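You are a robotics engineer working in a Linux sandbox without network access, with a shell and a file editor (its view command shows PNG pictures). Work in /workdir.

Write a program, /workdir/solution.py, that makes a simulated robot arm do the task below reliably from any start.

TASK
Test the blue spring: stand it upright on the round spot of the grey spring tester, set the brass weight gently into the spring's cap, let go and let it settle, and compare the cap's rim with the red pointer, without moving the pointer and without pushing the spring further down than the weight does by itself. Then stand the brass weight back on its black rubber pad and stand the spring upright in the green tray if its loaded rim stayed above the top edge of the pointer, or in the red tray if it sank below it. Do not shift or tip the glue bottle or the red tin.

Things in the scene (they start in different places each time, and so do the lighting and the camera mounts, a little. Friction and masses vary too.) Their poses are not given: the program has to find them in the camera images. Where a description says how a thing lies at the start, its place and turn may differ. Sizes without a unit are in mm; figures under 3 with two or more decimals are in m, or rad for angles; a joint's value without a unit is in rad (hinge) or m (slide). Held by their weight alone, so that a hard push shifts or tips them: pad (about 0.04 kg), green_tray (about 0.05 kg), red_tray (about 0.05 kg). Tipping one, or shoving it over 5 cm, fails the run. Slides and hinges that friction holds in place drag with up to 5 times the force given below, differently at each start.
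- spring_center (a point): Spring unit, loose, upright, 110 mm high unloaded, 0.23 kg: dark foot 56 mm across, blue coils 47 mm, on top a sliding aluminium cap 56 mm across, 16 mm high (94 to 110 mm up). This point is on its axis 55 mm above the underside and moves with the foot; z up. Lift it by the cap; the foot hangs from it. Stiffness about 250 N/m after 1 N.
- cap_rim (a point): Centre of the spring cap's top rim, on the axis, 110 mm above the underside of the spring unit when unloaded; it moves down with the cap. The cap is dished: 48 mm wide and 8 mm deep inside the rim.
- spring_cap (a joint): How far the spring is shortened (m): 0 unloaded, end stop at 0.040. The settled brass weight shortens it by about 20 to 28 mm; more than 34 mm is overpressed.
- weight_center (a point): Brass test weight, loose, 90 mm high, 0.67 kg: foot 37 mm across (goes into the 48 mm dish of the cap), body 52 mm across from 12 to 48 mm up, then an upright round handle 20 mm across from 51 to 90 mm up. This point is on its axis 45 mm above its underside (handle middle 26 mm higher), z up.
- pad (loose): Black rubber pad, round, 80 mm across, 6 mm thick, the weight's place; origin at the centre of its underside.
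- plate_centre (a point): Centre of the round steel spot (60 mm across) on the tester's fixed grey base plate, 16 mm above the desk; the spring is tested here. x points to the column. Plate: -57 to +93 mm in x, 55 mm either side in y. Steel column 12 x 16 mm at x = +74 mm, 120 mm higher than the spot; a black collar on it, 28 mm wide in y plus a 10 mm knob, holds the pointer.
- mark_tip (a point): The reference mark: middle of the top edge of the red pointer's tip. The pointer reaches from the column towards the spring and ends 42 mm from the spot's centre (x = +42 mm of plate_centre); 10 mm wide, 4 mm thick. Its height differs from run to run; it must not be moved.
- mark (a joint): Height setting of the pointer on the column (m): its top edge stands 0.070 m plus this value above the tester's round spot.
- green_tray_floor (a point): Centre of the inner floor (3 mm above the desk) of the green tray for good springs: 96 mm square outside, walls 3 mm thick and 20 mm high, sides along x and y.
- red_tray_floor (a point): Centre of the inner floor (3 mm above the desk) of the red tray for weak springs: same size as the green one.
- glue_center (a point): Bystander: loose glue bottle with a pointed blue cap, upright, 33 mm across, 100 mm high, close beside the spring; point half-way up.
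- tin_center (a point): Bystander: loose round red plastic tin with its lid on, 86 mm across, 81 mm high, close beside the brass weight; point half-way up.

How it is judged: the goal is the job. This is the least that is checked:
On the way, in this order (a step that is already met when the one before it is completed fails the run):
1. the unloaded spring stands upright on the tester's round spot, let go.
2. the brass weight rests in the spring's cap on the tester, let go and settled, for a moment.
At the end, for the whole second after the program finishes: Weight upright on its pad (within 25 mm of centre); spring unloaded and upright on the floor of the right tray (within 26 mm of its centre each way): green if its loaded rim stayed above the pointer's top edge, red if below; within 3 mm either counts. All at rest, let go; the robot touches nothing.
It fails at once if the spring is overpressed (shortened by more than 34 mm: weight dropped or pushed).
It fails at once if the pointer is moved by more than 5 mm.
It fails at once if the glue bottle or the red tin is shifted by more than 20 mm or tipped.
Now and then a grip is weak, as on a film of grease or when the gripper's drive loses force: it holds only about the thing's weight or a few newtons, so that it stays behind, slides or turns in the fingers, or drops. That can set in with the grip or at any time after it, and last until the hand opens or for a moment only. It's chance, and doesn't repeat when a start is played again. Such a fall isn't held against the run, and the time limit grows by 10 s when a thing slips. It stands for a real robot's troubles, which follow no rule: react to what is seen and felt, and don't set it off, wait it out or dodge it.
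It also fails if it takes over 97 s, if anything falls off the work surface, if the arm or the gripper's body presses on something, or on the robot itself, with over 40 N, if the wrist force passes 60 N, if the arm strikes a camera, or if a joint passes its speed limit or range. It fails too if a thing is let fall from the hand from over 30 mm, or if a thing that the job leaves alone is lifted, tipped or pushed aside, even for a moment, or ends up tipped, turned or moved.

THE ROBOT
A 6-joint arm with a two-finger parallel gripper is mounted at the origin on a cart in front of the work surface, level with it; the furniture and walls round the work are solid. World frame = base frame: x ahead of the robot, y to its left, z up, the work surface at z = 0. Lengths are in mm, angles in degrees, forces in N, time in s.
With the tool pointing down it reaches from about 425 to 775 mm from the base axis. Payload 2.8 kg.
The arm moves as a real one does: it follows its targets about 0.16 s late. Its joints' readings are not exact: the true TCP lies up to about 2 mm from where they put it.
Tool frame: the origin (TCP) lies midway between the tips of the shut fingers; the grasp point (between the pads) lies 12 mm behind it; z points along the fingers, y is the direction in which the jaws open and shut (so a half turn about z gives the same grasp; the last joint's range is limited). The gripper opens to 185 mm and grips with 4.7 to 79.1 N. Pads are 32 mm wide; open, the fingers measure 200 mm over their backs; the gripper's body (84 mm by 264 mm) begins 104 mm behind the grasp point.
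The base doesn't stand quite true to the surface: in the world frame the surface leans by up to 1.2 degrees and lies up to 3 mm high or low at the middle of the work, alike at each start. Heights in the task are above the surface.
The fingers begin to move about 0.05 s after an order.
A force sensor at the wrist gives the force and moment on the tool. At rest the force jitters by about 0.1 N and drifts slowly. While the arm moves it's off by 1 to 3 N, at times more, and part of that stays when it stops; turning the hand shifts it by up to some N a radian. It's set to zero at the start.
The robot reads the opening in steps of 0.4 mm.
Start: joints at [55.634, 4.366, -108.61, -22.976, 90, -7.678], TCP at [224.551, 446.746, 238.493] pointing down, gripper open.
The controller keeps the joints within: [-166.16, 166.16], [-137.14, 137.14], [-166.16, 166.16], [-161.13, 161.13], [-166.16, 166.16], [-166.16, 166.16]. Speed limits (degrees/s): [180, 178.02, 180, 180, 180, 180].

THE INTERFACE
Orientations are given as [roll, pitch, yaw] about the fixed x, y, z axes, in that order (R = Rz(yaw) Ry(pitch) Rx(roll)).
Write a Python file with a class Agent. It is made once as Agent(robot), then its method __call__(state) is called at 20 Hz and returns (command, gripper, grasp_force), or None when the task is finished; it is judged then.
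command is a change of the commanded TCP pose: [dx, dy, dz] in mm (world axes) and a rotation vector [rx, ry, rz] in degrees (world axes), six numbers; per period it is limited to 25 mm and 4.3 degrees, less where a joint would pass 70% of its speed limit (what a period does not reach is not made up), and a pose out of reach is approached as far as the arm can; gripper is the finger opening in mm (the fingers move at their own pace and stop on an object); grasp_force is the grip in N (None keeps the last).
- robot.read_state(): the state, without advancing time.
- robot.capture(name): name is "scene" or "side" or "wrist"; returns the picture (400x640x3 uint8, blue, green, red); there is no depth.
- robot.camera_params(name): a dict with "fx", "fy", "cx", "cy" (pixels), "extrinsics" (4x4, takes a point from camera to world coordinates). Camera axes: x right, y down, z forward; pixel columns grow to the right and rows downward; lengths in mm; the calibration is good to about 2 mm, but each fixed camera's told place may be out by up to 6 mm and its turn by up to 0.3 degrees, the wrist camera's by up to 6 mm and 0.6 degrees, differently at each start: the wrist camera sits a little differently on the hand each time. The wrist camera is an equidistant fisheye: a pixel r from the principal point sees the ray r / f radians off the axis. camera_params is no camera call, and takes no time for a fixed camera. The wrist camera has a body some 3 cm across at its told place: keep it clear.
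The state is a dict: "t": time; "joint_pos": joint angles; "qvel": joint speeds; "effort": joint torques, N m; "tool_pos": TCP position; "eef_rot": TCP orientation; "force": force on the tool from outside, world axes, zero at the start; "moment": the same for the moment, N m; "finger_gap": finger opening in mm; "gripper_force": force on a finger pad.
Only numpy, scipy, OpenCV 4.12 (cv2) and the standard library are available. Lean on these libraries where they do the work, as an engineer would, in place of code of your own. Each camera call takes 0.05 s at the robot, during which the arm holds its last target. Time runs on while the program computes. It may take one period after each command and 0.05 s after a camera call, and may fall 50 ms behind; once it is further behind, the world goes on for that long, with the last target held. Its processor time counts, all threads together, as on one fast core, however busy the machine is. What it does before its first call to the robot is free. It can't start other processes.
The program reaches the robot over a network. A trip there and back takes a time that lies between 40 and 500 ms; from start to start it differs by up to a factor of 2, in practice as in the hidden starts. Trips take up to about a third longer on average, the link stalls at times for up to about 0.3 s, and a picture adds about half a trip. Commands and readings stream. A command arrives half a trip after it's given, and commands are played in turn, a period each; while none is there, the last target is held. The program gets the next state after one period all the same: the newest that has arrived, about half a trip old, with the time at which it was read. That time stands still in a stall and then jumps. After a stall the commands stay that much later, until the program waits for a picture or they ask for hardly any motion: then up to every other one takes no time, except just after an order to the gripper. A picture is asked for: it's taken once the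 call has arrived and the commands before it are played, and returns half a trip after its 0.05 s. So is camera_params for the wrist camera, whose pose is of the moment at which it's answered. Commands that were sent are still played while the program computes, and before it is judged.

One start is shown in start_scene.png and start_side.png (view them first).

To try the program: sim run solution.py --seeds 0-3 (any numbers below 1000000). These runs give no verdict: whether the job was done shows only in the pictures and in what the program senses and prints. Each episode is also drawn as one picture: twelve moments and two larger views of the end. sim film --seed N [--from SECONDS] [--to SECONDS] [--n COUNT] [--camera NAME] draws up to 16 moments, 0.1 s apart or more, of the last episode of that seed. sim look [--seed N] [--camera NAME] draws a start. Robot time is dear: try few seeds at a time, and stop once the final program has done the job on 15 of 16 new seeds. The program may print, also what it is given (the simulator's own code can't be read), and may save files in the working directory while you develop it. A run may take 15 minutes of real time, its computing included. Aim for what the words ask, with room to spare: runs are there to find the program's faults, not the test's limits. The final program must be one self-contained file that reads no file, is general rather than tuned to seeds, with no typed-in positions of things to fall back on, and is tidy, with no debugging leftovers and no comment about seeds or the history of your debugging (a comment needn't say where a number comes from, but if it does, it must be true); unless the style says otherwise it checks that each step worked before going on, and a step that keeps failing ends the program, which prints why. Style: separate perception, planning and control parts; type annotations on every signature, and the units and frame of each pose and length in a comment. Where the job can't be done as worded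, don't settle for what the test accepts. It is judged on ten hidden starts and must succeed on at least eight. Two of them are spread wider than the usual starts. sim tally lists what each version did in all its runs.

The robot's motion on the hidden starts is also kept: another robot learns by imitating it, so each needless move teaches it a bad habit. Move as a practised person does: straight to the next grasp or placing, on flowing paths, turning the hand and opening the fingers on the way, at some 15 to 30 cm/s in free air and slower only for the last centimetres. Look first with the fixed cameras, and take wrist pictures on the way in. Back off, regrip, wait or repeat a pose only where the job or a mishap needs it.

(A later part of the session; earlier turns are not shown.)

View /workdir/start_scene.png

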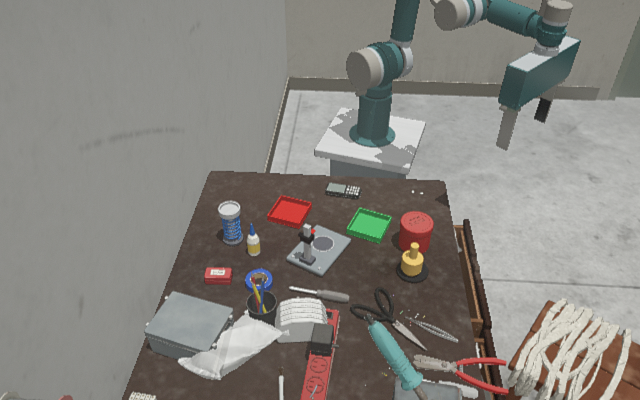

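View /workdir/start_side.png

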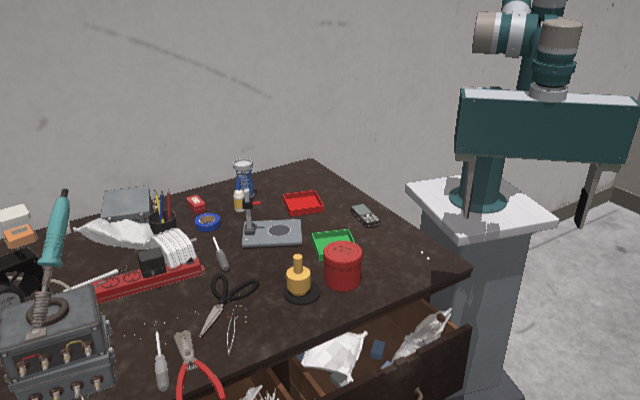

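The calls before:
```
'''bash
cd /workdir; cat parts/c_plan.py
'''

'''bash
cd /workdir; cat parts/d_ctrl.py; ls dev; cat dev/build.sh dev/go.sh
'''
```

```text
# ======================================================================================
# Planning
# ======================================================================================

PERIOD = 0.05  # s
FREE_SPEED = 270.0  # mm/s with an empty hand
CARRY_SPEED = 220.0  # mm/s with a load
LEAD_SPEED = 120.0  # mm/s straight up or down, next to a thing
TURN_SPEED = np.radians(65)  # rad/s
INNER_REACH = 425.0  # mm from the base axis
OUTER_REACH = 770.0  # mm from the base axis
WALL_MARGIN = 32.0  # mm kept between the gripper's body and the wall
DRAGS = level_shifts(70.0, 10.0)  # mm by which a lying thing may be dragged to clear ground
PINCH_ROOM = 14.0  # mm by which the fingers open wider than a lying thing
PINCH_DEPTH = 8.0  # mm by which the TCP reaches below the axis of a lying thing


@dataclass(frozen=True)
class Grip:
    """How a thing is held."""

    width: float  # mm across, where it is gripped
    opening: float  # mm, to take it and to let it go
    force: float  # N
    tcp_height: float  # mm from its underside up to the TCP
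    height: float  # mm, of the whole thing
    radius: float  # mm, of the whole thing
    load: float  # N, its nominal weight
    touch_speed: float  # mm/s at which it meets a support
    pinch_height: float  # mm from its underside to where it is pinched to be stood up again
    press: float  # mm by which its foot is pressed on the desk meanwhile
    rims: tuple[tuple[float, float], ...]  # the edges it tips over: height and radius, mm


GRIPS = {
    "spring": Grip(56, 80, 20, 88, SPRING_HEIGHT, 28, 2.26, 12, 102, 4, ((0, 28),)),
    "weight": Grip(20, 48, 25, 56, WEIGHT_HEIGHT, 26, 6.57, 6, 80, -1, ((0, 18.5), (12, 26))),
}


def obstacles(scene: Scene, without: Sequence[str] = ()) -> Array:
    """Upright cylinders round the things: rows of x, y, radius, top (desk frame, mm)."""
    covers = {  # thing frame: x, y, radius, top
        "spring": [(0, 0, 28, SPRING_HEIGHT + max(SPOT_HEIGHT - scene["spring"][2], 0))],
        "weight": [(0, 0, 26, 51), (0, 0, 10, WEIGHT_HEIGHT)],
        "tin": [(0, 0, 43, 81)],
        "glue": [(0, 0, 17, 72), (0, 0, 7, 100)],
        "green": [(0, 0, 66, 20)],
        "red": [(0, 0, 66, 20)],
        "tester": [(18, 0, 90, SPOT_HEIGHT), (74, 0, 11, 136), (74, -4, 22, scene["pointer"][0] + 7),
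                   (52, 0, 11, scene["pointer"][0])],
    }
    rows = []
    for name, cylinders in covers.items():
        if name not in without:
            if scene.lies(name):
                grip = GRIPS[name]
                rows += [[*scene.on_axis(name, along)[:2], grip.radius + 5, scene[name][2] + grip.radius]
                         for along in np.linspace(15, grip.height - 15, 3)]
                continue
            for x, y, radius, top in cylinders:
                centre = apply(scene.thing_to_desk(name), np.array([x, y, top], float))
                rows.append([centre[0], centre[1], radius, centre[2]])
    return np.array(rows)


def finger_clearance(poses: Array, gap: float, cylinders: Array) -> Array:
    """Level distance (mm) from the fingers, open by `gap` mm, to each cylinder, for each pose."""
    offset = cylinders[:, :2] - poses[:, None, :2]
    cos, sin = np.cos(poses[:, 3:]), np.sin(poses[:, 3:])
    across = np.abs(offset[..., 0] * cos + offset[..., 1] * sin) - 16
    along = np.abs(np.abs(offset[..., 1] * cos - offset[..., 0] * sin) - gap / 2 - 5) - 5
    return np.hypot(across.clip(0), along.clip(0)) - cylinders[:, 2]


def least_clearance(poses: Array, gap: float, cylinders: Array) -> Array:
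    """For each pose, the least `finger_clearance` (mm) of the cylinders that top the fingertips."""
    taller = cylinders[:, 3] > poses[:, 2:3] + 3
    return np.where(taller, finger_clearance(poses, gap, cylinders), np.inf).min(1)


class Planner:
    """Chooses the hand's yaw and its paths; poses are in the desk frame (mm, rad)."""

    def __init__(self, scene: Scene, wall: tuple[Array, float]) -> None:
        self.scene = scene
        self.wall_normal, self.wall_offset = wall
        # With this yaw the jaws run along the wall and the wrist camera is on the far side.
        self.wall_yaw = float(np.arctan2(-self.wall_normal[1], -self.wall_normal[0]))

    def wall_turn(self, places: Array) -> Array:
        """How far (rad) the hand may turn from `wall_yaw` at places (..., 2; mm) and clear the wall."""
        room = self.wall_offset - places @ self.wall_normal - WALL_MARGIN
        share = room / np.hypot(132, 42)
        return np.where(share < 1, (np.arcsin(share.clip(0, 1)) - np.arctan2(42, 132)).clip(0), np.pi)

    def yaw_range(self, tcp: Array) -> tuple[float, float]:
        """The yaws (rad) that the wall and the last joint's range allow at a TCP place (mm)."""
        turn, bearing = float(self.wall_turn(tcp[:2])), float(np.arctan2(tcp[1], tcp[0]))
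        return max(self.wall_yaw - turn, bearing - 1.9), min(self.wall_yaw + turn, bearing + 2.5)

    def choose_yaw(self, tcp: Array, thing: str, near: Sequence[float]) -> float:
        """The yaw at a TCP place (mm) that turns least from the yaws `near` and clears all round."""
        yaws = np.linspace(*self.yaw_range(tcp), 140)
        cylinders = obstacles(self.scene, ("spring", "weight") if thing == "weight" else (thing,))
        poses = np.c_[np.tile(tcp - (0, 0, 15), (len(yaws), 1)), yaws]
        clearance = least_clearance(poses, GRIPS[thing].opening, cylinders)
        cost = sum(np.abs(yaws - yaw) / (rank + 1) for rank, yaw in enumerate(near))
        cost += 0.12 * (18 - clearance).clip(0) + (7 - clearance).clip(0)
        return float(yaws[cost.argmin()])

    def righting_arc(self, thing: str, yaw_now: float) -> Array:
        """Hand poses that pinch a lying thing near its top, drag it clear and tip it on to its foot."""
        grip = GRIPS[thing]
        pinch = self.scene.on_axis(thing, grip.pinch_height)
        axis = self.scene.thing_to_desk(thing)[:3, 2]
        heading = np.arctan2(axis[1], axis[0])
        angles = np.linspace(np.arcsin(axis[2]), np.pi / 2, 30)
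        heights = np.max([(grip.pinch_height - along) * np.sin(angles) + radius * np.cos(angles)
                          for along, radius in grip.rims], 0)
        back = cumulative_trapezoid(heights, angles, initial=0)
        tcps = pinch + np.c_[-back * np.cos(heading), -back * np.sin(heading), heights - heights[0]]
        tcps[:, 2] -= PINCH_DEPTH + np.linspace(0, grip.press, len(tcps))
        low, high = np.array([self.yaw_range(tcp) for tcp in tcps]).T
        yaws = heading + np.pi * np.arange(-2, 3)
        allowed = yaws.clip(low.max(), high.min())
        best = (10 * np.abs(allowed - yaws) + np.abs(allowed - yaw_now)).argmin()
        arc = np.c_[tcps, np.full(len(tcps), allowed[best])]
        cylinders = obstacles(self.scene, (thing,))
        opening = grip.width + PINCH_ROOM
        if abs(allowed[best] - yaws[best]) > 0.5 or least_clearance(arc[:1], opening, cylinders)[0] < 1:
            raise TaskError(f"there is no room for the hand where the {thing} lies")
        dragged = arc[2:] + np.c_[DRAGS, np.zeros(len(DRAGS))][:, None]
        fingers = least_clearance(dragged.reshape(-1, 4), opening, cylinders).reshape(len(DRAGS), -1).min(1)
        raised = cylinders[cylinders[:, 3] > self.scene[thing][2] - grip.radius + 6]
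        foot = (np.linalg.norm(dragged[:, -1:, :2] - raised[:, :2], axis=2) - raised[:, 2]).min(1)
        cost = np.linalg.norm(DRAGS, axis=1) + 2 * (DRAGS[:, :2] @ self.wall_normal).clip(0)
        cost += 5 * (grip.radius - foot).clip(0) + 10 * (8 - fingers).clip(0)
        return np.r_[arc[:3:2], dragged[cost.argmin()]]

    def route(self, start: Array, goal: Array, rise: float, gap: float, load: str | None) -> Array:
        """Poses, one per period, that rise by `rise` mm and then go round or over all in the way."""
        cylinders = obstacles(self.scene, (load,) if load else ())
        share = np.linspace(0, 1, 61)
        chord = goal[:2] - start[:2]
        sideways = np.array([-chord[1], chord[0]]) / (np.linalg.norm(chord) + 1e-9)
        inner = min(INNER_REACH, np.linalg.norm(start[:2]), np.linalg.norm(goal[:2]))
        best_cost, best = np.inf, None
        for bulge in (0, 25, -25, 50, -50, 80, -80, 110, -110):
            poses = start + share[:, None] * (goal - start)
            poses[:, :2] += bulge * 4 * (share * (1 - share))[:, None] * sideways
            turn = self.wall_turn(poses[1:-1, :2]) + 0.03
            poses[1:-1, 3] = poses[1:-1, 3].clip(self.wall_yaw - turn, self.wall_yaw + turn)
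            floor = np.where(finger_clearance(poses, gap, cylinders) < 14, cylinders[:, 3] + 22, 0).max(1)
            if load:
                grip = GRIPS[load]
                apart = np.linalg.norm(cylinders[:, :2] - poses[:, None, :2], axis=2) - cylinders[:, 2]
                margin = np.minimum(22, np.maximum(apart[[0, -1]].min(0) - grip.radius - 5, 5))
                below = np.where(apart < grip.radius + margin, cylinders[:, 3], 0).max(1)
                floor = np.maximum(floor, below + grip.tcp_height + 28)
            floor[0], floor[-1] = max(floor[0], start[2] + rise), max(floor[-1], goal[2])
            poses[:, 2] = upper_hull(share, floor)
            poses = np.r_[[start], poses, [goal]]
            steps = np.diff(poses[:, :3], axis=0)
            radius = np.linalg.norm(poses[:, :2], axis=1)
            past_wall = (poses[:, :2] @ self.wall_normal).max() - max(
                self.wall_offset - 100, start[:2] @ self.wall_normal, goal[:2] @ self.wall_normal)
            cost = np.linalg.norm(steps, axis=1).sum() + (0.8 if load else 0.2) * np.abs(steps[:, 2]).sum()
            cost += 20 * (max(inner - radius.min(), 0) + max(radius.max() - OUTER_REACH, 0) + max(past_wall, 0))
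            if cost < best_cost:
                best_cost, best = cost, poses
        speeds = np.full(len(best) - 1, CARRY_SPEED if load else FREE_SPEED)
        speeds[[0, -1]] = LEAD_SPEED
        return timed(best, speeds, 0.25)


def upper_hull(x: Array, y: Array) -> Array:
    """The lowest concave curve on or above the points, at the same ascending x."""
    points = np.c_[np.r_[x, x[0], x[-1]], np.r_[y, [y.min() - 1] * 2]]
    keep = np.sort([i for i in ConvexHull(points).vertices if i < len(x)])
    return np.interp(x, x[keep], y[keep])


def timed(poses: Array, speeds: Array | float, blend: float) -> Array:
    """Poses, one per period, along a polyline at `speeds` (mm/s), corners blended over `blend` s."""
    steps = np.diff(poses, axis=0)
    durations = np.maximum(np.linalg.norm(steps[:, :3], axis=1) / speeds, np.abs(steps[:, 3]) / TURN_SPEED)
    times = np.r_[0, np.cumsum(durations + 1e-6)]
    width = round(blend / PERIOD)
    ticks = np.arange(-2 * width, np.ceil(times[-1] / PERIOD) + 2 * width + 1) * PERIOD
    window = np.bartlett(2 * width + 1)
    return np.stack([np.convolve(np.interp(ticks, times, column), window / window.sum(), "valid")
                     for column in poses.T], 1)[2:-1]
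```

```text
# ======================================================================================
# Control
# ======================================================================================

Script = Generator[Order, None, Any]
SPRING_RATE = 0.25  # N/mm
USUAL_SAG = 24.0  # mm by which the weight shortens the spring
DEEPEST_SAG = 27.0  # mm, beyond which the weight is never lowered
FINGERS_DOWN = Rotation.from_euler("x", np.pi)


class Mishap(Exception):
    """Something went wrong with the thing in hand; the text says what."""


class Hand:
    """Streams TCP poses (desk frame, mm, rad) and gripper orders, and watches the grip."""

    def __init__(self, robot: Any, scene: Scene, state: State) -> None:
        self.robot, self.scene = robot, scene
        self.states: deque[State] = deque([state], maxlen=8)
        self.sent = tool_transform(state)  # commanded tool-to-world transform
        self.opening = float(state["finger_gap"])  # mm, commanded
        self.grip_force = 20.0  # N
        self.held: Grip | None = None
        self.lens: dict[str, Any] = {}  # the wrist camera's
        self.mount: Array | None = None  # told wrist-camera-to-tool transform

    def sense(self, state: State) -> None:
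        """Take in a state, unless it is a repeat."""
        if state["t"] > self.state["t"]:
            self.states.append(state)

    @property
    def state(self) -> State:
        """The newest state."""
        return self.states[-1]

    def lift_force(self, count: int) -> float:
        """Upward force on the tool (N), averaged over the last states."""
        return float(np.mean([state["force"][2] for state in list(self.states)[-count:]]))

    def pose_of(self, tool: Array) -> Array:
        """Pose in the desk frame of a tool-to-world transform."""
        local = np.linalg.solve(self.scene.desk_to_arm(), tool)
        return np.r_[local[:3, 3], (np.arctan2(local[1, 0], local[0, 0]) + 2.4) % (2 * np.pi) - 2.4]

    @property
    def target(self) -> Array:
        """The commanded pose."""
        return self.pose_of(self.sent)

    @property
    def pose(self) -> Array:
        """The pose as read."""
        return self.pose_of(tool_transform(self.state))

    def step(self, pose: Array | None = None) -> Script:
        """One period: command a pose, or hold the last one."""
        command = np.zeros(6)
        if pose is not None:
            facing = Rotation.from_euler("z", pose[3]) * FINGERS_DOWN
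            wanted = self.scene.desk_to_arm() @ transform(pose[:3], facing.as_rotvec())
            turn = Rotation.from_matrix(wanted[:3, :3] @ self.sent[:3, :3].T).as_rotvec()
            turn[:2] = turn[:2].clip(-0.001, 0.001)  # leans in gently when the desk's lean is revised
            command = np.r_[wanted[:3, 3] - self.sent[:3, 3], np.degrees(turn)]
            wanted[:3, :3] = Rotation.from_rotvec(turn).as_matrix() @ self.sent[:3, :3]
            self.sent = wanted
        yield command.tolist(), self.opening, self.grip_force
        if self.held and self.state["finger_gap"] < self.held.width - 6:
            self.held = None
            raise Mishap("slipped out of the fingers")

    def follow(self, poses: Array, opening: float | None = None) -> Script:
        """Play poses, one per period; an opening (mm) is taken up a third of the way along."""
        for index, pose in enumerate(poses):
            if opening is not None and index >= len(poses) // 3:
                self.opening = opening
            yield from self.step(pose)

    def feel_along(self, poses: Array, limit: float) -> Script:
        """Play poses, but give way and give up if the force changes by more than `limit` N."""
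        free = self.state["force"]
        for pose in poses:
            yield from self.step(pose)
            if np.linalg.norm(self.state["force"] - free) > limit:
                for back in np.linspace(self.target, self.pose + (0, 0, 2, 0), 4)[1:]:
                    yield from self.step(back)
                raise Mishap("could not be handled: the hand struck something")
        yield from self.settle(2.0)

    def reach_down(self, goal: Array, speed: float) -> Script:
        """Line up over the pose `goal` and sink to it at `speed` mm/s."""
        lined_up = np.r_[goal[:2], max(self.target[2] - 12, goal[2]), goal[3]]
        yield from self.feel_along(timed(np.array([self.target, lined_up, goal]), speed, 0.2), 9.0)

    def rise(self, distance: float) -> Script:
        """Move straight up by so many mm."""
        yield from self.follow(timed(np.array([self.target, self.target + (0, 0, distance, 0)]), LEAD_SPEED, 0.2))

    def stop_sinking(self) -> Script:
        """Take back the part of a descent that the arm has not made yet."""
        height = self.pose[2]
        while self.target[2] < height - 0.5:
            yield from self.step(self.target + (0, 0, min(height - self.target[2], 10.0), 0))

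    def wait(self, seconds: float) -> Script:
        """Hold still."""
        for _ in range(round(seconds / PERIOD)):
            yield from self.step()

    def settle(self, within: float) -> Script:
        """Hold until the TCP is within so many mm of its target, or only creeps close to it."""
        began = self.state["t"]
        while (distance := np.linalg.norm(self.state["tool_pos"] - self.sent[:3, 3])) > within:
            before = self.states[-2]
            speed = np.linalg.norm(self.state["tool_pos"] - before["tool_pos"]) / (self.state["t"] - before["t"])
            if distance < 2.5 * within and speed < 15:
                return
            if self.state["t"] - began > 2.0:
                self.sent = tool_transform(self.state)
                return
            yield from self.step()

    def capture(self, camera: str) -> Picture:
        """Take a picture, with the hand's pose half-way between the readings before and after."""
        before = self.state
        image = self.robot.capture(camera).astype(np.float32)
        self.sense(self.robot.read_state())
        tool = tool_transform(self.state)
        tool[:3, 3] = (before["tool_pos"] + self.state["tool_pos"]) / 2
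        if camera != "wrist":
            lens = self.robot.camera_params(camera)
            return Picture(camera, image, lens, np.array(lens["extrinsics"]), tool, self.state["finger_gap"])
        if self.mount is None:
            self.lens = self.robot.camera_params(camera)
            self.mount = np.linalg.solve(tool, self.lens["extrinsics"])
        return Picture(camera, image, self.lens, self.mount, tool, self.state["finger_gap"])

    def close(self, grip: Grip) -> Script:
        """Shut the fingers on a thing; returns the upward force (N) read just before they touched."""
        self.opening, self.grip_force = 0.0, grip.force
        began, empty = self.state["t"], 0.0
        while self.state["t"] - began < 2.0:
            if self.state["finger_gap"] > grip.width + 5:
                empty = self.lift_force(4)
            yield from self.step()
            gaps = [state["finger_gap"] for state in list(self.states)[-2:]]
            if gaps[-1] < grip.width + 3 and np.ptp(gaps) < 0.5:
                break
        if abs(self.state["finger_gap"] - grip.width) > 4:
            raise Mishap("was not gripped")
        self.held = grip
        self.sent = tool_transform(self.state)  # the arm is at rest here, so it is where it was sent
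        return empty

    def open(self, opening: float) -> Script:
        """Let go, and wait until the fingers are open by so many mm."""
        self.held, self.opening = None, opening
        began = self.state["t"]
        while self.state["finger_gap"] < opening - 1.5:
            if self.state["t"] - began > 2.5:
                raise TaskError("the fingers do not open")
            yield from self.step()

    def descent(self, goal: Array, speed: float, remaining: float) -> Script:
        """One period of a braking descent over `goal` with `remaining` mm to go; returns mm/s."""
        speed = min(speed + 20.0, 80.0, self.held.touch_speed + 3.5 * max(remaining, 0.0))
        pose = self.target
        pose += (0.3, 0.3, 0, 0.3) * (goal - pose)
        pose[2] -= speed * PERIOD
        yield from self.step(pose)
        return speed

    def set_down(self, goal: Array) -> Script:
        """Lower the held thing until a firm support, expected at the pose `goal`, takes its weight."""
        hanging, load, speed = self.lift_force(3), self.held.load, 0.0
        began = self.state["t"]
        while True:
            relief = self.lift_force(2) - hanging
            if relief > (0.6 * load if self.pose[2] < goal[2] + 3 else load + 2.5):
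                break
            if self.pose[2] < goal[2] - 8 or self.state["t"] - began > 6:
                break
            if self.target[2] < goal[2] + 1 and self.target[2] < self.pose[2] - 0.33 * self.held.touch_speed:
                yield from self.step()
            else:
                speed = yield from self.descent(goal, speed, self.target[2] - goal[2])
        yield from self.stop_sinking()

    def load_spring(self, touch: Array, empty: float) -> Script:
        """Lower the weight from the pose `touch` on until the spring carries nearly all of it.

        `empty` is the upward force (N) that was read with nothing in the hand.
        """
        speed, began = 0.0, self.state["t"]
        while self.state["t"] - began < 6:
            recent = list(self.states)[-5:]
            balance = np.mean([self.pose_of(tool_transform(state))[2]
                               - (empty - state["force"][2]) / SPRING_RATE for state in recent])
            if self.pose[2] > touch[2] - 5:
                balance = min(balance, touch[2] - 18)
            remaining = self.target[2] - max(balance + 1.2, touch[2] - DEEPEST_SAG)
            if remaining > 0.3:
                speed = yield from self.descent(touch, speed, remaining)
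            elif self.pose[2] - self.target[2] < 1.0:
                return
            else:
                speed = 0.0
                yield from self.step()


# ======================================================================================
# The task
# ======================================================================================

MAX_MISHAPS = 5
PINCH_FORCE = 5.0  # N, light enough for a thing to turn between the pads
NEARBY = level_shifts(18.0, 1.25)  # where a thing is sought round its expected place, mm
SLID = np.outer(np.arange(-36.0, 4.0), (0, 0, 1))  # where a thing is sought in the fingers, mm


@dataclass(frozen=True)
class Site:
    """Where a thing is to stand."""

    place: Array  # centre of the thing's underside, desk frame, mm
    tolerance: float  # mm, level
    hover: float  # mm above the place from which the thing is lowered


class Agent:
    """Runs the spring test, always doing the first step that the scene estimate shows undone."""

    def __init__(self, robot: Any) -> None:
        self.robot = robot
        self.scene = Scene()
        self.hand: Hand | None = None
        self.survey: Survey | None = None
        self.planner: Planner | None = None
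        self.script = self.run()
        self.pad: Array | None = None  # where the weight first stood, desk frame, mm
        self.tray: str | None = None  # the test's result
        self.between_fingers: str | None = None
        self.gripped_at: Array | None = None  # TCP place (desk frame, mm), until the site is reached
        self.empty_force = 0.0  # N, upward, read just before the last grasp

    def __call__(self, state: State) -> Order | None:
        if self.hand is None:
            self.hand = Hand(self.robot, self.scene, state)
        self.hand.sense(state)
        try:
            return next(self.script, None)
        except TaskError as error:
            print(f"Stopped: {error}")
            return None

    def run(self) -> Script:
        """The whole job."""
        hand = self.hand
        pictures = [hand.capture(camera) for camera in ("scene", "side", "wrist")]
        self.survey = survey_desk(self.scene, pictures[:2])
        self.planner = Planner(self.scene, self.survey.wall())
        self.scene.update(pictures[2:], [*SHAPES, "hand"])
        mishaps = 0
        while (move := self.next_move()) or not self.tray:
            thing = move[0] if move else "weight"
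            try:
                if not move:
                    yield from self.read_test()
                elif self.scene.lies(thing):
                    yield from self.stand_up(thing)
                else:
                    yield from self.pick(*move)
                    yield from self.place(*move)
            except Mishap as mishap:
                print(f"{hand.state['t']:.1f} s: the {thing} {mishap}")
                mishaps += 1
                if mishaps > MAX_MISHAPS:
                    raise TaskError(f"too many mishaps, the last with the {thing}") from None
                yield from self.recover(thing)
        yield from hand.rise(self.clearing_rise() + 20)
        yield from hand.settle(4.0)
        print(f"Done: the weight is on its pad and the spring in the {self.tray} tray")

    def site(self, name: str) -> Site:
        """A site by name, from the present estimate."""
        if name == "spot":
            return Site(np.r_[self.scene["tester"][:2], SPOT_HEIGHT], 6, 28)
        if name == "cap":
            return Site(np.r_[self.scene["spring"][:2], SPOT_HEIGHT + SPRING_HEIGHT - DISH_DEPTH], 9, 38)
        if name == "pad":
            return Site(self.pad, 15, 34)
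        return Site(np.r_[self.scene[name][:2], TRAY_FLOOR], 19, 45)

    def stands(self, thing: str, site_name: str) -> bool:
        """Whether the estimate has a thing standing at a site (or sunk with the loaded spring)."""
        site = self.site(site_name)
        offset = self.scene[thing][:3] - site.place
        return bool(np.linalg.norm(offset[:2]) < site.tolerance and -40 < offset[2] < 5
                    and not self.scene.leans(thing))

    def next_move(self) -> tuple[str, str] | None:
        """The next thing to move and its site; None when it is time to read the test or to finish."""
        if self.tray:
            moves = (("weight", "pad"), ("spring", self.tray))
        else:
            moves = (("spring", "spot"), ("weight", "cap"))
        return next((move for move in moves if not self.stands(*move)), None)

    def look(self, thing: str, shifts: Array, cameras: Sequence[str] = ("wrist",)) -> bool:
        """Refine the estimate with new pictures; returns whether `thing` was seen.

        It is first sought in the last picture at `shifts` (desk axes, mm) from its expected place.
        """
        pictures = [self.hand.capture(camera) for camera in cameras]
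        self.scene.update(pictures, [name for name in (*SHAPES, "hand") if name != thing])
        self.scene.snap(pictures[-1], thing, shifts)
        match = self.scene.update(pictures, [thing])[thing]
        self.note(f"look {thing} {match:.2f} {self.scene[thing]} yaw={np.degrees(self.hand.pose[3]):.0f}")
        return match > MATCH

    def clearing_rise(self) -> float:
        """How far (mm) the hand must rise for the fingers to clear what stands between them."""
        if self.between_fingers is None:
            return 0.0
        top = self.scene.on_axis(self.between_fingers, GRIPS[self.between_fingers].height)[2]
        top += GRIPS[self.between_fingers].radius * self.scene.lies(self.between_fingers)
        return max(top + 15 - self.hand.target[2], 0.0)

    def approach(self, thing: str, hover: Array, opening: float) -> Script:
        """Move the empty hand to the pose `hover`, opening to so many mm, and find a thing under it."""
        hand = self.hand
        gap = max(hand.opening, opening) if self.between_fingers else opening
        yield from hand.follow(self.planner.route(hand.target, hover, self.clearing_rise(), gap, None), opening)
        self.between_fingers = None
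        yield from hand.settle(2.0)
        if not self.look(thing, NEARBY):
            raise Mishap("is not where it should be")

    def pick(self, thing: str, site_name: str) -> Script:
        """Go to a thing, look at it on the way in, and grip it."""
        hand, grip, planner, scene = self.hand, GRIPS[thing], self.planner, self.scene
        yaw = hand.target[3]
        if self.between_fingers != thing:
            wanted = [yaw]
            if scene.leans(thing):  # jaws that shut along the lean set it straight
                wanted = [yaw + (scene[thing][3] - yaw) % np.pi - np.pi / 2]
            elif thing == "spring":
                wanted.append(planner.choose_yaw(self.site(site_name).place + (0, 0, grip.tcp_height), thing, wanted))
            yaw = planner.choose_yaw(scene.on_axis(thing, grip.tcp_height), thing, wanted)
            yield from self.approach(thing, np.r_[scene.on_axis(thing, grip.height) + (0, 0, 35), yaw], grip.opening)
            yaw = planner.choose_yaw(scene.on_axis(thing, grip.tcp_height), thing, [yaw])
        if thing == "weight" and self.pad is None:
            self.pad = np.r_[scene["weight"][:2], PAD_HEIGHT]
        self.between_fingers = thing
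        goal = np.r_[scene.on_axis(thing, grip.tcp_height), yaw]
        if (np.abs(goal - hand.pose)[:3] > (2, 2, 6)).any():
            yield from hand.reach_down(goal, 100.0)
        self.gripped_at = hand.pose[:3]
        self.empty_force = yield from hand.close(grip)

    def place(self, thing: str, site_name: str) -> Script:
        """Carry the gripped thing to a site, look on the way in, set it down and let go."""
        hand, grip, scene, site = self.hand, GRIPS[thing], self.scene, self.site(site_name)
        unloads_spring = thing == "weight" and self.stands("weight", "cap")
        hang = np.array([0.0, 0.0, hand.pose[2] - scene[thing][2]])  # underside to TCP, desk axes, mm
        lowest = site.place + hang - (0, 0, DEEPEST_SAG * (site_name == "cap"))
        yaw = self.planner.choose_yaw(lowest, thing, [hand.target[3]])
        hover = np.r_[site.place + hang + (0, 0, site.hover), yaw]
        yield from hand.follow(self.planner.route(hand.target, hover, self.clearing_rise(), grip.width, thing))
        yield from hand.settle(2.0)
        self.gripped_at = None
        if unloads_spring:
            scene.stand("spring", [*scene["spring"][:2], SPOT_HEIGHT], 2, 0.3)
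        scene.stand(thing, hand.pose[:3] - hang, 3, 4)
        if self.look(thing, SLID) and np.linalg.norm(hand.pose[:3] - scene[thing][:3] - hang) > 4.5:
            print(f"{hand.state['t']:.1f} s: the {thing} has slid in the fingers")
            hang = hand.pose[:3] - scene[thing][:3]
        self.note(f"hover {site_name} hang={hang} measured={hand.pose[:3] - scene[thing][:3]}")
        goal = np.r_[self.site(site_name).place + hang, yaw]
        if site_name == "cap":
            yield from hand.load_spring(goal, self.empty_force)
        else:
            yield from hand.set_down(goal)
        self.note(f"down {site_name} dz={hand.pose[2]-goal[2]:.2f} force={hand.lift_force(3)-self.empty_force:.2f}")
        yield from hand.open(grip.opening)
        standing = hand.pose[:3] - hang
        if site_name == "cap":  # checked when the test is read
            scene.stand(thing, [*standing[:2], site.place[2] - USUAL_SAG], 2, 4)
            return
        scene.stand(thing, [*standing[:2], site.place[2]], 2, 0.5)
        if not (self.look(thing, level_shifts(6.0, 1.5)) and self.stands(thing, site_name)):
            raise Mishap("does not stand where it was put")

    def read_test(self) -> Script:
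        """Let the weight settle, then compare the cap's rim with the pointer."""
        scene = self.scene
        yield from self.hand.wait(0.9)
        scene.stand("spring", [*scene["spring"][:2], SPOT_HEIGHT - USUAL_SAG], 1.5, 4)
        seen = scene.update([self.hand.capture(camera) for camera in ("side", "wrist")], [*SHAPES, "hand"])
        rim = scene["spring"][2] + SPRING_HEIGHT
        rim_by_weight = scene["weight"][2] + DISH_DEPTH
        self.note(f"test s={seen['spring']:.2f} w={seen['weight']:.2f} p={seen['pointer']:.2f} rim={rim:.2f} by_weight={rim_by_weight:.2f} pointer={self.scene['pointer']} off={self.scene['weight'][:2]-self.scene['spring'][:2]}")
        if min(seen["spring"], seen["weight"]) < MATCH or abs(rim - rim_by_weight) > 5:
            raise Mishap("is not seated in the cap")
        if seen["pointer"] < MATCH:
            raise TaskError("cannot see the pointer")
        margin = (2 * rim + rim_by_weight) / 3 - scene["pointer"][0]
        self.tray = "green" if margin > 0 else "red"
        print(f"The loaded rim stands {margin:+.1f} mm from the pointer's top edge: {self.tray} tray")

    def recover(self, thing: str) -> Script:
        """Open the hand, get clear of a lost thing and find out where everything is."""
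        hand, scene = self.hand, self.scene
        stayed = self.gripped_at is not None and np.linalg.norm(hand.pose[:3] - self.gripped_at) < 75
        hand.held, hand.opening, self.gripped_at = None, GRIPS[thing].opening, None
        yield from hand.stop_sinking()
        if (rise := self.clearing_rise()) > 0:
            yield from hand.rise(rise + 10)
        self.between_fingers = None
        if stayed:  # the next pick looks for it from above
            return
        yield from hand.settle(2.0)
        latest = hand.capture("scene")
        for _ in range(12):  # it may still be rolling
            yield from hand.wait(0.4)
            before, latest = latest, hand.capture("scene")
            if not differ(before, latest):
                break
        pictures = [latest, hand.capture("side"), hand.capture("wrist")]
        for name in sorted(GRIPS, key=lambda name: name != thing):
            find_again(self.survey, pictures, name)
        for tray in ("green", "red"):
            scene.put(tray, scene[tray], [10, 10, 0.2, 0.15, 1e-4])
        scene.update(pictures, ["green", "red"])

    def stand_up(self, thing: str) -> Script:
        """Pinch a lying thing lightly near its top and swing it up on to its foot."""
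        hand, grip, scene = self.hand, GRIPS[thing], self.scene
        hover = self.planner.righting_arc(thing, hand.target[3])[0] + (0, 0, 70, 0)
        yield from self.approach(thing, hover, grip.width + PINCH_ROOM)
        arc = self.planner.righting_arc(thing, hand.target[3])
        self.between_fingers = thing
        yield from hand.reach_down(arc[0], 60.0)
        yield from hand.close(replace(grip, force=PINCH_FORCE))
        yield from hand.feel_along(timed(np.r_[[hand.target], arc[1:]], 60.0, 0.2), 14.0)
        yield from hand.open(grip.opening)
        yield from hand.wait(0.5)
        scene.stand(thing, [*arc[-1, :2], scene[thing][2] - grip.radius], 5, 3)
        if not self.look(thing, NEARBY, ("side", "wrist")):
            raise Mishap("did not stand up")

    def note(self, text: str) -> None:  #DEV
        pass  #DEV
audit.py
build.sh
coarse.py
ed.py
explore.py
go.sh
lg.py
mont.py
off.py
probe.py
rp.py
run.py
t1.py
t2.py
t3.py
t4.py
tail.py
v.py
v2.py
wall.py
z.py
cd /workdir; cat parts/*.py | grep -v '#DEV' | grep -v 'self.note(' | python3 -c "import sys;sys.stdout.write(sys.stdin.read().rstrip()+'\n')" > solution.py
cd /workdir; cat parts/*.py dev/tail.py > dev/run.py
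for s in "$@"; do sim run dev/run.py --seeds $s | grep -v "^1 run"; mv data/last.pkl data/r$s.pkl; done
```

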